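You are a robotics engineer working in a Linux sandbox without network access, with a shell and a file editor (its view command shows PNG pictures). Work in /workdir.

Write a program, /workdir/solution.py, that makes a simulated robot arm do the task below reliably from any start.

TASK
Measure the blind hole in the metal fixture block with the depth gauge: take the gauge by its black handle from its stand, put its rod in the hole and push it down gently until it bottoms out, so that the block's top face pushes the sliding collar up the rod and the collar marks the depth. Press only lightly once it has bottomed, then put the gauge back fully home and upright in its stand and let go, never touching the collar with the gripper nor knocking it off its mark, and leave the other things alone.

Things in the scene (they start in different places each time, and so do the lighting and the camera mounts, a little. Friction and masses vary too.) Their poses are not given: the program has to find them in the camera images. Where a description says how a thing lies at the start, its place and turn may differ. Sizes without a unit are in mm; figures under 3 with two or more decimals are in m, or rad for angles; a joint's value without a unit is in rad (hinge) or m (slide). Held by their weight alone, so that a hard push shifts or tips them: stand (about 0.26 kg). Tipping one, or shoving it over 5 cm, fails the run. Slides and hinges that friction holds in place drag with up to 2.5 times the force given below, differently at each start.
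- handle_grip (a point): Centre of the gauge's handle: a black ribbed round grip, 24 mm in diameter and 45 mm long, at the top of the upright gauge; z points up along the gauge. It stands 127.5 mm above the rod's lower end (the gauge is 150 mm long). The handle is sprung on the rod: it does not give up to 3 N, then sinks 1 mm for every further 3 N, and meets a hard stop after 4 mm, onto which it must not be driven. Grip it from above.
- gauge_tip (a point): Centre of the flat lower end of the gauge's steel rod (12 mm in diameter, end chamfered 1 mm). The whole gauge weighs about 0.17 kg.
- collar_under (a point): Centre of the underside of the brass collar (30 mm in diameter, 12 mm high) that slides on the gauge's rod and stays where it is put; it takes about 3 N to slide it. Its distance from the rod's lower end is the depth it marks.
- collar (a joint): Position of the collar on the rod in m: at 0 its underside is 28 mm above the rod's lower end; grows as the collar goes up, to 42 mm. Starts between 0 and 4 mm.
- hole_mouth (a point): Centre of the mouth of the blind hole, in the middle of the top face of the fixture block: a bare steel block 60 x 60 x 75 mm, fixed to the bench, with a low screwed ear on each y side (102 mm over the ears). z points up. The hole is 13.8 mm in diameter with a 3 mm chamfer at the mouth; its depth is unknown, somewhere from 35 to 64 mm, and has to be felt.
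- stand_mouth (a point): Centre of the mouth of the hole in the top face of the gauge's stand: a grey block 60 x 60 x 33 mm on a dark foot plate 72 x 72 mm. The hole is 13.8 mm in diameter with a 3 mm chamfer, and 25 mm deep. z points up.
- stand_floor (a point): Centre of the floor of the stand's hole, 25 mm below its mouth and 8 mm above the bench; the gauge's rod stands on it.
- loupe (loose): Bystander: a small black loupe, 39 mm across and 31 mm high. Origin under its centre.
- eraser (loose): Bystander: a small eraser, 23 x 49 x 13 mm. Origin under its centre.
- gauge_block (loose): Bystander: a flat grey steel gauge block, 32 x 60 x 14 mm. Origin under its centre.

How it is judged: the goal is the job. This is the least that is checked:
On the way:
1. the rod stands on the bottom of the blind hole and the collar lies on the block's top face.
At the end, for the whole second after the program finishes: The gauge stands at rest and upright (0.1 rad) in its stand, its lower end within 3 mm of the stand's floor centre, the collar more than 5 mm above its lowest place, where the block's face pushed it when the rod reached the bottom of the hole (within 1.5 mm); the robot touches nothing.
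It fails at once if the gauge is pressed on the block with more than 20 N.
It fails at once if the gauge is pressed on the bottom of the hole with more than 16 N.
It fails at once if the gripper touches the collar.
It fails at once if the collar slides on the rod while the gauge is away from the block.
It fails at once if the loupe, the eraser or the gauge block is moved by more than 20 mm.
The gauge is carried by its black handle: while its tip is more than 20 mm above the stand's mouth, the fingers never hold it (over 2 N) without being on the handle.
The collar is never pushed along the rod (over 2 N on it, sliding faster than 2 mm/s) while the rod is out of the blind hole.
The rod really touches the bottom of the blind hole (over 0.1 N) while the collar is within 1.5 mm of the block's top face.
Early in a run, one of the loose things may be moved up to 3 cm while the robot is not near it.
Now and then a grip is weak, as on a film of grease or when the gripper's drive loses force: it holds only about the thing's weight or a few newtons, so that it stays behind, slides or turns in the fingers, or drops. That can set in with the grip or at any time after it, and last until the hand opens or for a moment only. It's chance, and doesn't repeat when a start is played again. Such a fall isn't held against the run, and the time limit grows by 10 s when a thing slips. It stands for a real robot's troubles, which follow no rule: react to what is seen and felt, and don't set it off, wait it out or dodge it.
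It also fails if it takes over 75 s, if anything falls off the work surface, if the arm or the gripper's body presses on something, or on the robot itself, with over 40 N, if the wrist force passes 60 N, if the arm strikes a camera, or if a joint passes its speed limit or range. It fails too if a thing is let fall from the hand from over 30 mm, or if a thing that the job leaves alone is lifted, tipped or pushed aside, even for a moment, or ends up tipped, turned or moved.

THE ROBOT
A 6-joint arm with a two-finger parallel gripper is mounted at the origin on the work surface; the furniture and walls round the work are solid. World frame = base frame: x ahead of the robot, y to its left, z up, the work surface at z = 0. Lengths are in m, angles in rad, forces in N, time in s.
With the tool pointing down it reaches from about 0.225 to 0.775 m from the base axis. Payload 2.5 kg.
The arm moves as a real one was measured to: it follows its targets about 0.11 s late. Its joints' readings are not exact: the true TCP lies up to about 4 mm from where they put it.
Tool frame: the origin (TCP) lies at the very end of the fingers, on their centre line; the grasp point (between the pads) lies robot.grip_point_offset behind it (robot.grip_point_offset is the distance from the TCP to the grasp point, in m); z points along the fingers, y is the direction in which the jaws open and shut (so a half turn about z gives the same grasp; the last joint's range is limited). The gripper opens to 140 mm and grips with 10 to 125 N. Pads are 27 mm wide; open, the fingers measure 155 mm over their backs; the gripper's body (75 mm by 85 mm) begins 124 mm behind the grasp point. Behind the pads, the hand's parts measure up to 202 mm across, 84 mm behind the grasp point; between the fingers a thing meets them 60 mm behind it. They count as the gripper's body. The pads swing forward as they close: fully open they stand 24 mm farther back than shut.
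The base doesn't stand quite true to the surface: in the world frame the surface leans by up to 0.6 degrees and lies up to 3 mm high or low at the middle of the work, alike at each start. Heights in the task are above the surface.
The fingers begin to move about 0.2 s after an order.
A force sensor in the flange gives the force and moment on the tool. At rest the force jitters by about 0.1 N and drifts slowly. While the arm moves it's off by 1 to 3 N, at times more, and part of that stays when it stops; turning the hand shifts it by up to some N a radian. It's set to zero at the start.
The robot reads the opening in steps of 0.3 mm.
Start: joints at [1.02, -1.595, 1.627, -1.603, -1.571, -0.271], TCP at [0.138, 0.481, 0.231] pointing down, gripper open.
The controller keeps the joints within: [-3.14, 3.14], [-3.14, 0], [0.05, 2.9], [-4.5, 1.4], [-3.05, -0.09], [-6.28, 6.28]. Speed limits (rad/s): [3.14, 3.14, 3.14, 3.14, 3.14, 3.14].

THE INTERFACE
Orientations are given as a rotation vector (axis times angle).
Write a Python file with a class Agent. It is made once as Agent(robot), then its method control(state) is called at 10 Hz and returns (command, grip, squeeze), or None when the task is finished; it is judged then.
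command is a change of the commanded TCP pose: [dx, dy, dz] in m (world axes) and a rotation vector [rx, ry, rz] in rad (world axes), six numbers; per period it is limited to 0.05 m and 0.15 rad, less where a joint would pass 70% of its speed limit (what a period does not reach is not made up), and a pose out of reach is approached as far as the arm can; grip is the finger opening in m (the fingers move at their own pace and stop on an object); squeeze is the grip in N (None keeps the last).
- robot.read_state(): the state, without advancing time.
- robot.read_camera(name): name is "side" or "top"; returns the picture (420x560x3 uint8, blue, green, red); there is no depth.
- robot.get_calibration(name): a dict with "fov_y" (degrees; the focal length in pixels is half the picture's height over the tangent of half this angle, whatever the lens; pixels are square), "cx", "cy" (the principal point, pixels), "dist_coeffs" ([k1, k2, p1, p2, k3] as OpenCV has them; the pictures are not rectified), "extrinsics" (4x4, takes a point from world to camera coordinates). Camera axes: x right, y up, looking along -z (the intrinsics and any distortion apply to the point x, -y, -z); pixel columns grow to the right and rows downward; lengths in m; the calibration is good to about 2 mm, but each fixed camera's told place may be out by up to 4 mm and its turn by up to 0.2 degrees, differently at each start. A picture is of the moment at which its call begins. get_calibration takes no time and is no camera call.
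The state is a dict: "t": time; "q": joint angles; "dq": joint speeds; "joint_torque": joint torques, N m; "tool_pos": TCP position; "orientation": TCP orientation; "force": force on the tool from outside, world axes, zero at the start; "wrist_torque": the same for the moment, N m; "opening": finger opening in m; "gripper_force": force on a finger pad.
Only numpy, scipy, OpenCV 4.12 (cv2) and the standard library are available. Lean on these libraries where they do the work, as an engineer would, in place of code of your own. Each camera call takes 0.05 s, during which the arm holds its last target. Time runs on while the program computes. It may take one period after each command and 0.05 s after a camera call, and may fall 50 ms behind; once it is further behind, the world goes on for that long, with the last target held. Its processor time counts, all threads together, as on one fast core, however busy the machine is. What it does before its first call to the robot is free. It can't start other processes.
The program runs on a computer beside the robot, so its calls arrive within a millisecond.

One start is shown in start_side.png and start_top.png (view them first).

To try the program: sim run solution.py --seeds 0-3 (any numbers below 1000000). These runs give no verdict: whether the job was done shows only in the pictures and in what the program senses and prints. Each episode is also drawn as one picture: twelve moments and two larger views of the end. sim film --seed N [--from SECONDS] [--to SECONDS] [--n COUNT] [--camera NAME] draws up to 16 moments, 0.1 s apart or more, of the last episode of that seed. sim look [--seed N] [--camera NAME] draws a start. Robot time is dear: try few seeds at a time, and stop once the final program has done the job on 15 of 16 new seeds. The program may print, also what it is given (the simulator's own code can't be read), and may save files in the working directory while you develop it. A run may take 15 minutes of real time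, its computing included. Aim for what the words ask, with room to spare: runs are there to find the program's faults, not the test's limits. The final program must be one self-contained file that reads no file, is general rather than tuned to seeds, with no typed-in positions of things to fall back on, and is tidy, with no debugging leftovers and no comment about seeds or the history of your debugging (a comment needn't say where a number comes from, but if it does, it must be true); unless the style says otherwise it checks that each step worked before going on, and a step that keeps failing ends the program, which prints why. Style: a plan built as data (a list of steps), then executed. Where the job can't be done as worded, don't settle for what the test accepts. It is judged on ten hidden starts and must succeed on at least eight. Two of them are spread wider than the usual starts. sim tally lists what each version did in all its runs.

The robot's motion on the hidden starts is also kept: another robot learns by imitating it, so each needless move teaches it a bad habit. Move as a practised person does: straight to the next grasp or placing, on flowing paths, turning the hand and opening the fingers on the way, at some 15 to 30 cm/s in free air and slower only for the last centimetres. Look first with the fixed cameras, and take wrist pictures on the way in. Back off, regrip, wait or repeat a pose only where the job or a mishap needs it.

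```bash
cd /workdir; ls -la; sim --help; nproc; python -V
```

View /workdir/start_side.png

View /workdir/start_top.png

```text
total 588
drwxr-xr-x  3 agent agent   4096 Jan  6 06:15 .
drwxr-xr-x 23 root  root    4096 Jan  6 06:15 ..
drwxr-xr-x  2 agent agent   4096 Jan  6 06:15 pics
-rw-r--r--  1 agent agent 329691 Jan  1  1970 start_side.png
-rw-r--r--  1 agent agent 257091 Jan  1  1970 start_top.png
usage: sim [-h] {run,look,film,tally} ...

positional arguments:
  {run,look,film,tally}

options:
  -h, --help            show this help message and exit
4
Python 3.13.15
```

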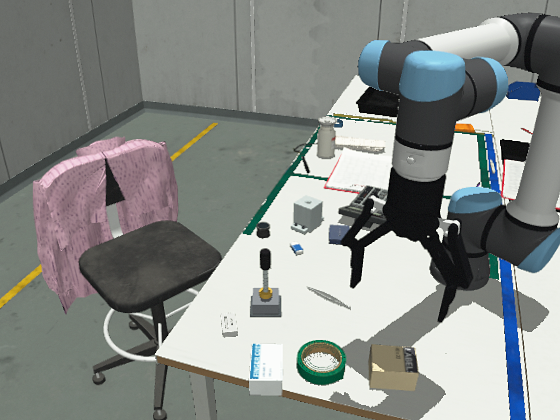

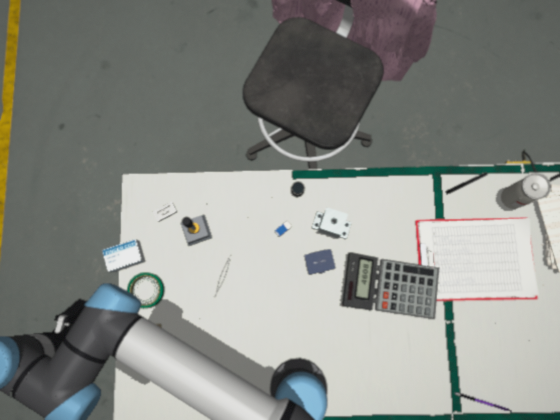

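```bash
cd /workdir; for c in run look film tally; do sim $c --help; done; ls pics; sim tally
cat > probe.py <<'E'
import numpy as np, cv2, pickle, time
class Agent:
    def __init__(s, robot):
        s.r=robot
        print([a for a in dir(robot) if not a.startswith('_')], robot.grip_point_offset)
        print(robot.read_state())
        for n in ('side','top'): print(n, robot.get_calibration(n))
    def control(s, st): return None
E
sim run probe.py --seeds 0
```

```text
usage: sim run [-h] [--seeds SEEDS] [--film] program

positional arguments:
  program

options:
  -h, --help     show this help message and exit
  --seeds SEEDS
  --film
usage: sim look [-h] [--seed SEED] [--camera CAMERA]

options:
  -h, --help       show this help message and exit
  --seed SEED
  --camera CAMERA
usage: sim film [-h] [--seed SEED] [--from START] [--to STOP] [--n N]
                [--camera CAMERA]

options:
  -h, --help       show this help message and exit
  --seed SEED
  --from START
  --to STOP
  --n N
  --camera CAMERA
usage: sim tally [-h] [program]

positional arguments:
  program

options:
  -h, --help  show this help message and exit
no runs yet
seed 0: ran (1.3 s)
  peaks (forces smoothed over 0.04 s; joint_speed as a share of its limit): {'wrist_N': 0.02, 'joint_speed': 0.0}
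  printed:
    ['IKError', 'get_calibration', 'grip_point_offset', 'read_camera', 'read_state'] 0.0188
    {'t': 0.0, 'q': array([ 1.0197  , -1.5945  ,  1.6272  , -1.6035  , -1.5708  , -0.271308]), 'dq': array([ 2.00193981e-04, -2.64556935e-04,  1.42701781e-05, -5.53927764e-04,
            5.95313259e-05, -1.39960674e-04]), 'joint_torque': array([ 5.83033016e-02, -2.22300035e+01, -2.37319906e+01, -2.66320611e+00,
            6.41445260e-03,  2.60933828e-03]), 'tool_pos': array([0.13807788, 0.48056524, 0.23119886]), 'orientation': array([2.50949206e+00, 1.88998437e+00, 7.47961131e-06]), 'force': array([0., 0., 0.]), 'wrist_torque': array([-4.73592192e-05, -6.66359344e-04,  4.03087697e-04]), 'gripper_force': 0.0, 'opening': 0.140007}
    side {'fov_y': 45.318069200090235, 'cx': 277.03139378811863, 'cy': 210.73558721182883, 'dist_coeffs': array([-0.1423942,  0.       ,  0.       ,  0.       ,  0.       ]), 'extrinsics': array([[-0.95736917, -0.28850566, -0.01444846,  0.44490352],
           [ 0.13094341, -0.47801555,  0.8685361 , -0.13594209],
           [-0.25748416,  0.82961776,  0.49541527, -1.29054108],
           [ 0.        ,  0.        ,  0.        ,  1.        ]])}
    top {'fov_y': 45.20920883011233, 'cx': 275.9682689000864, 'cy': 212.52556172193582, 'dist_coeffs': array([0.02832655, 0.        , 0.        , 0.        , 0.        ]), 'extrinsics': array([[ 0.00399466, -0.99996747,  0.00700665,  0.05487315],
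           [ 0.98201432,  0.00524537,  0.18873359, -0.48419152],
           [-0.1887642 ,  0.0061267 ,  0.98200333, -1.32586473],
           [ 0.        ,  0.        ,  0.        ,  1.        ]])}
1 run
```

```bash
cd /workdir; mkdir -p data
cat > probe.py <<'E'
import numpy as np, cv2, pickle, time, os
class Agent:
    def __init__(s, robot):
        d={n:(robot.get_calibration(n),[robot.read_camera(n) for _ in range(3)]) for n in ('side','top')}
        k=str(time.time_ns())
        pickle.dump(d,open('/workdir/data/%s.pkl'%k,'wb')); print(k)
    def control(s, st): return None
E
sim run probe.py --seeds 0-23 > log.txt; tail -8 log.txt; ls data pics
```

```text
  peaks (forces smoothed over 0.04 s; joint_speed as a share of its limit): {'wrist_N': 0.02, 'joint_speed': 0.0}
  printed:
    1799216266814976217
seed 23: ran (1.6 s)
  peaks (forces smoothed over 0.04 s; joint_speed as a share of its limit): {'wrist_N': 0.02, 'joint_speed': 0.0}
  printed:
    1799216270314466963
24 run
data:
1799216188757735115.pkl
1799216188824929345.pkl
1799216189513908072.pkl
1799216189736992442.pkl
1799216207277373213.pkl
1799216207671335565.pkl
1799216208594862134.pkl
1799216209365557301.pkl
1799216224046521583.pkl
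1799216225402915201.pkl
1799216225617767420.pkl
1799216226820022674.pkl
1799216236393658075.pkl
1799216237357340149.pkl
1799216239632276267.pkl
1799216243394847595.pkl
1799216249870551593.pkl
1799216251461307083.pkl
1799216252205255193.pkl
1799216257085459324.pkl
1799216260762890435.pkl
1799216262624138606.pkl
1799216266814976217.pkl
1799216270314466963.pkl

pics:
```

```bash
cd /workdir; python - <<'E'
import re,os,pickle,cv2,numpy as np
t=open('log.txt').read()
for s,k in re.findall(r'seed (\d+):.*?printed:\s+(\d+)',t,re.S): os.rename(f'data/{k}.pkl',f'data/s{s}.pkl')
D=[pickle.load(open(f'data/s{i}.pkl','rb')) for i in range(24)]
for n in('side','top'):
  for b in range(2):
    ims=[d[n][1][0] for d in D[b*12:b*12+12]]
    cv2.imwrite(f'pics/m_{n}{b}.png',np.vstack([np.hstack(ims[r*3:r*3+3]) for r in range(4)]))
  print(np.std(D[0][n][1][0].astype(float)-D[0][n][1][1]))
  for d in D[:8]:
    E=d[n][0]['extrinsics'];print(n,-E[:3,:3].T@E[:3,3],d[n][0]['fov_y'],d[n][0]['dist_coeffs'][0])
E
```

View /workdir/pics/m_side0.png

View /workdir/pics/m_top0.png

```text
1.1887767290775406
side [0.11144374 1.13403054 0.76385253] 45.318069200090235 -0.14239419826610794
side [0.12891802 1.13933284 0.78683104] 45.318069200090235 -0.14239419826610794
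side [0.13345572 1.13302461 0.78160286] 45.318069200090235 -0.14239419826610794
side [0.11107043 1.12965841 0.77791419] 45.318069200090235 -0.14239419826610794
side [0.11802645 1.14129403 0.78730377] 45.318069200090235 -0.14239419826610794
side [0.14100872 1.12926691 0.77167385] 45.318069200090235 -0.14239419826610794
side [0.11506078 1.12719455 0.78653598] 45.318069200090235 -0.14239419826610794
side [0.11374873 1.11386972 0.75698497] 45.318069200090235 -0.14239419826610794
0.8293997281794532
top [0.22498801 0.06553431 1.39300231] 45.20920883011233 0.028326545009416976
top [0.22724431 0.05407591 1.39016292] 45.20920883011233 0.028326545009416976
top [0.21170239 0.04762699 1.41679124] 45.20920883011233 0.028326545009416976
top [0.22719598 0.04705558 1.4121678 ] 45.20920883011233 0.028326545009416976
top [0.22902998 0.05256172 1.38764559] 45.20920883011233 0.028326545009416976
top [0.20275395 0.05324015 1.41700375] 45.20920883011233 0.028326545009416976
top [0.21141947 0.03401509 1.41657699] 45.20920883011233 0.028326545009416976
top [0.22907578 0.06404144 1.38632578] 45.20920883011233 0.028326545009416976
```

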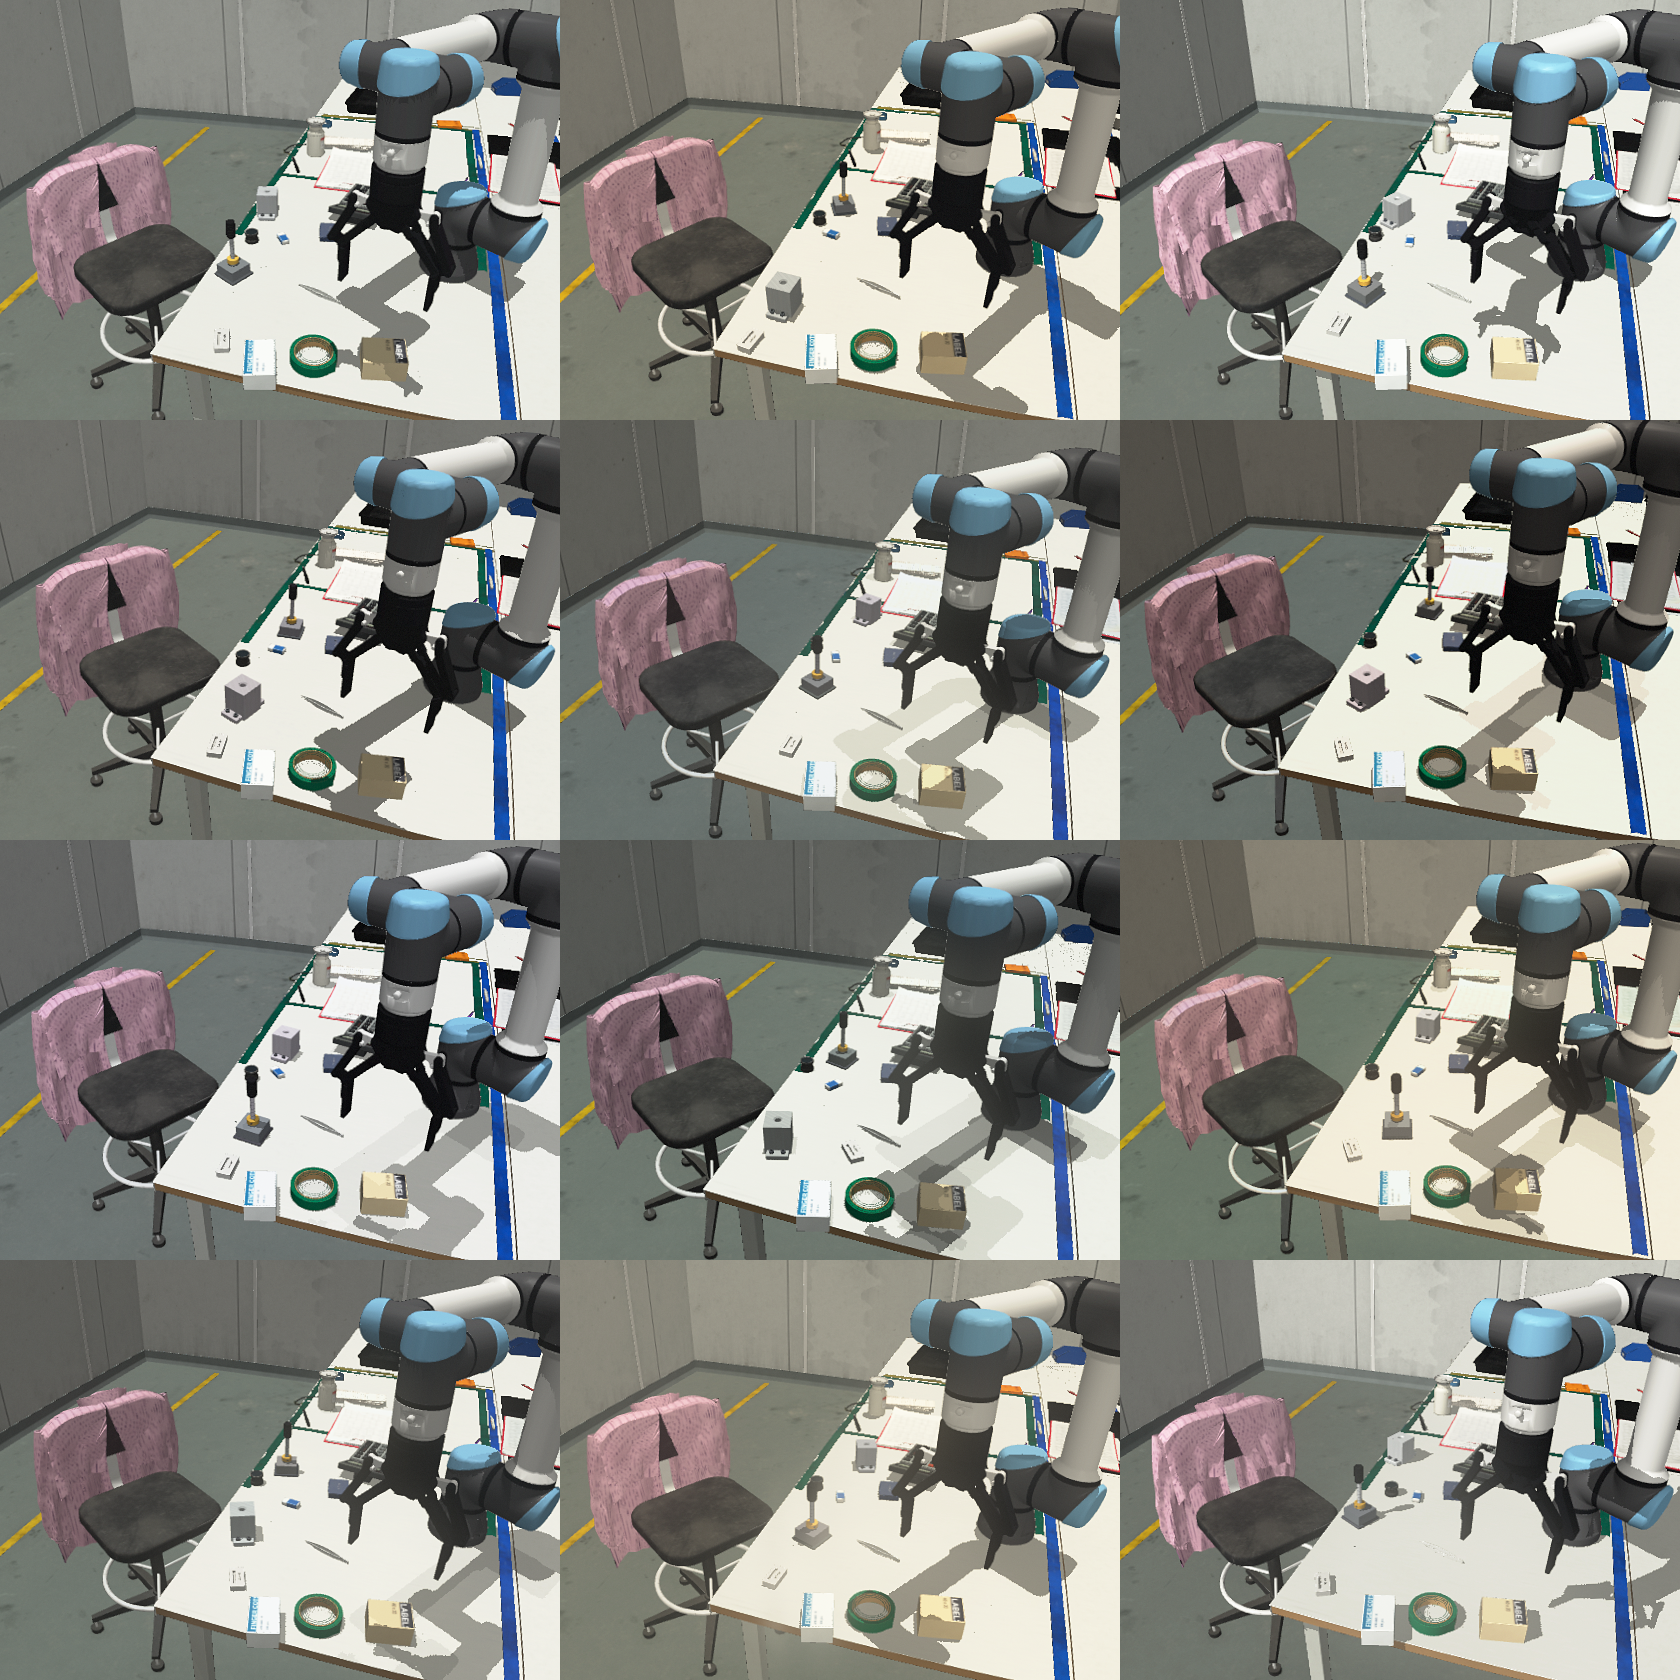

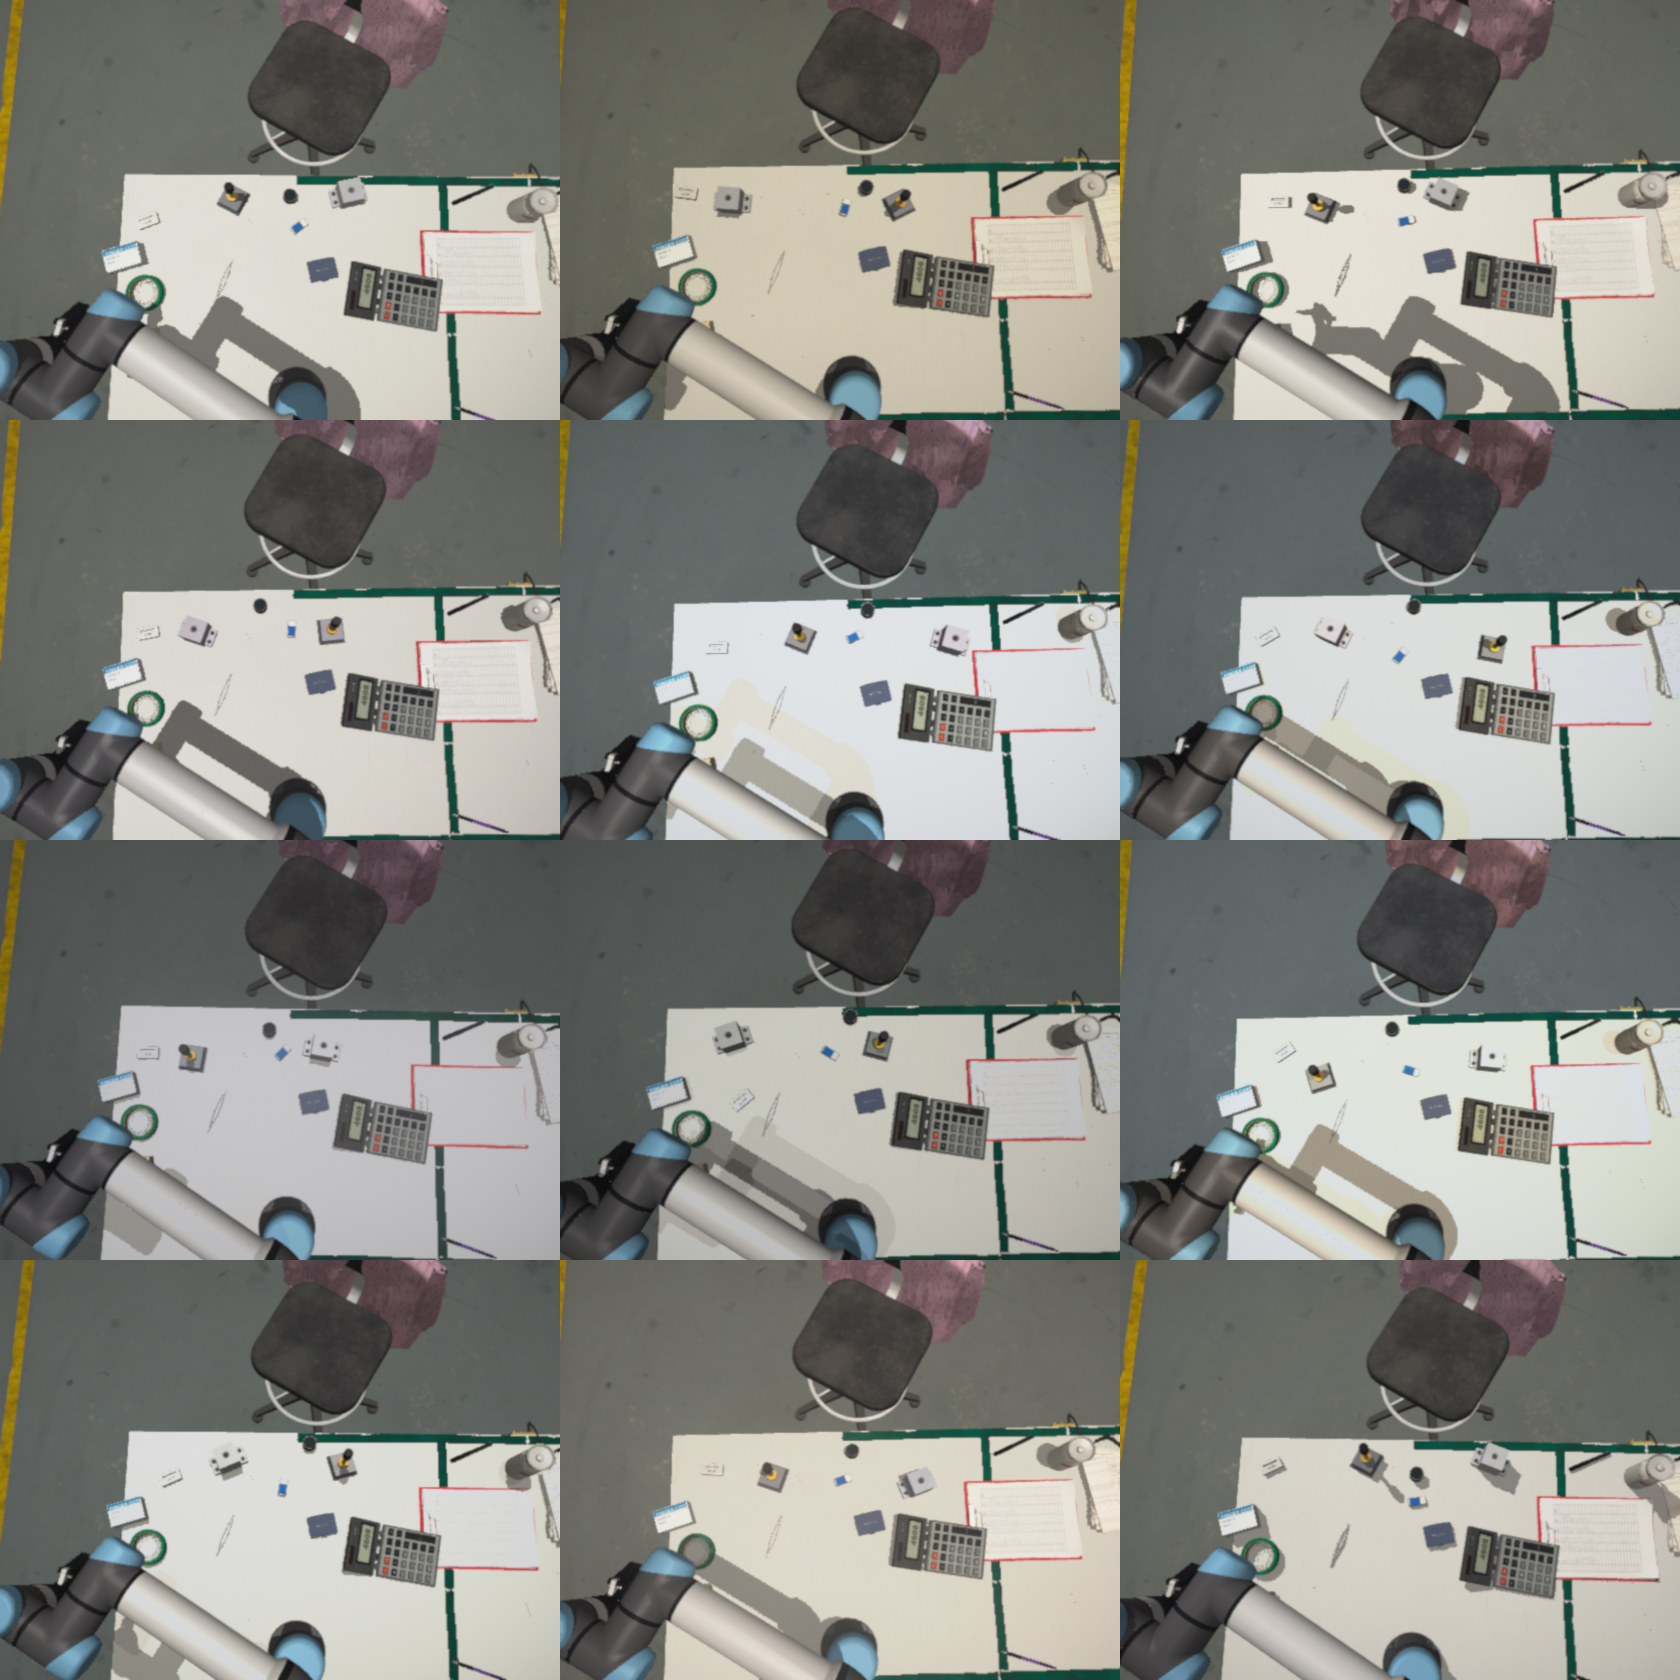

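```bash
cd /workdir; python - <<'E'
import pickle,cv2,numpy as np
D=[pickle.load(open(f'data/s{i}.pkl','rb')) for i in range(24)]
ims=[cv2.resize(d['top'][1][0][160:260,130:430],None,fx=3,fy=3,interpolation=cv2.INTER_CUBIC) for d in D[12:24]]
cv2.imwrite('pics/a.png',np.vstack([np.hstack(ims[r*2:r*2+2]) for r in range(6)]))
ims=[cv2.resize(d['side'][1][0][140:340,180:340],None,fx=3,fy=3,interpolation=cv2.INTER_CUBIC) for d in D[12:24]]
cv2.imwrite('pics/b.png',np.vstack([np.hstack(ims[r*4:r*4+4]) for r in range(3)]))
E
```

View /workdir/pics/a.png

View /workdir/pics/b.png

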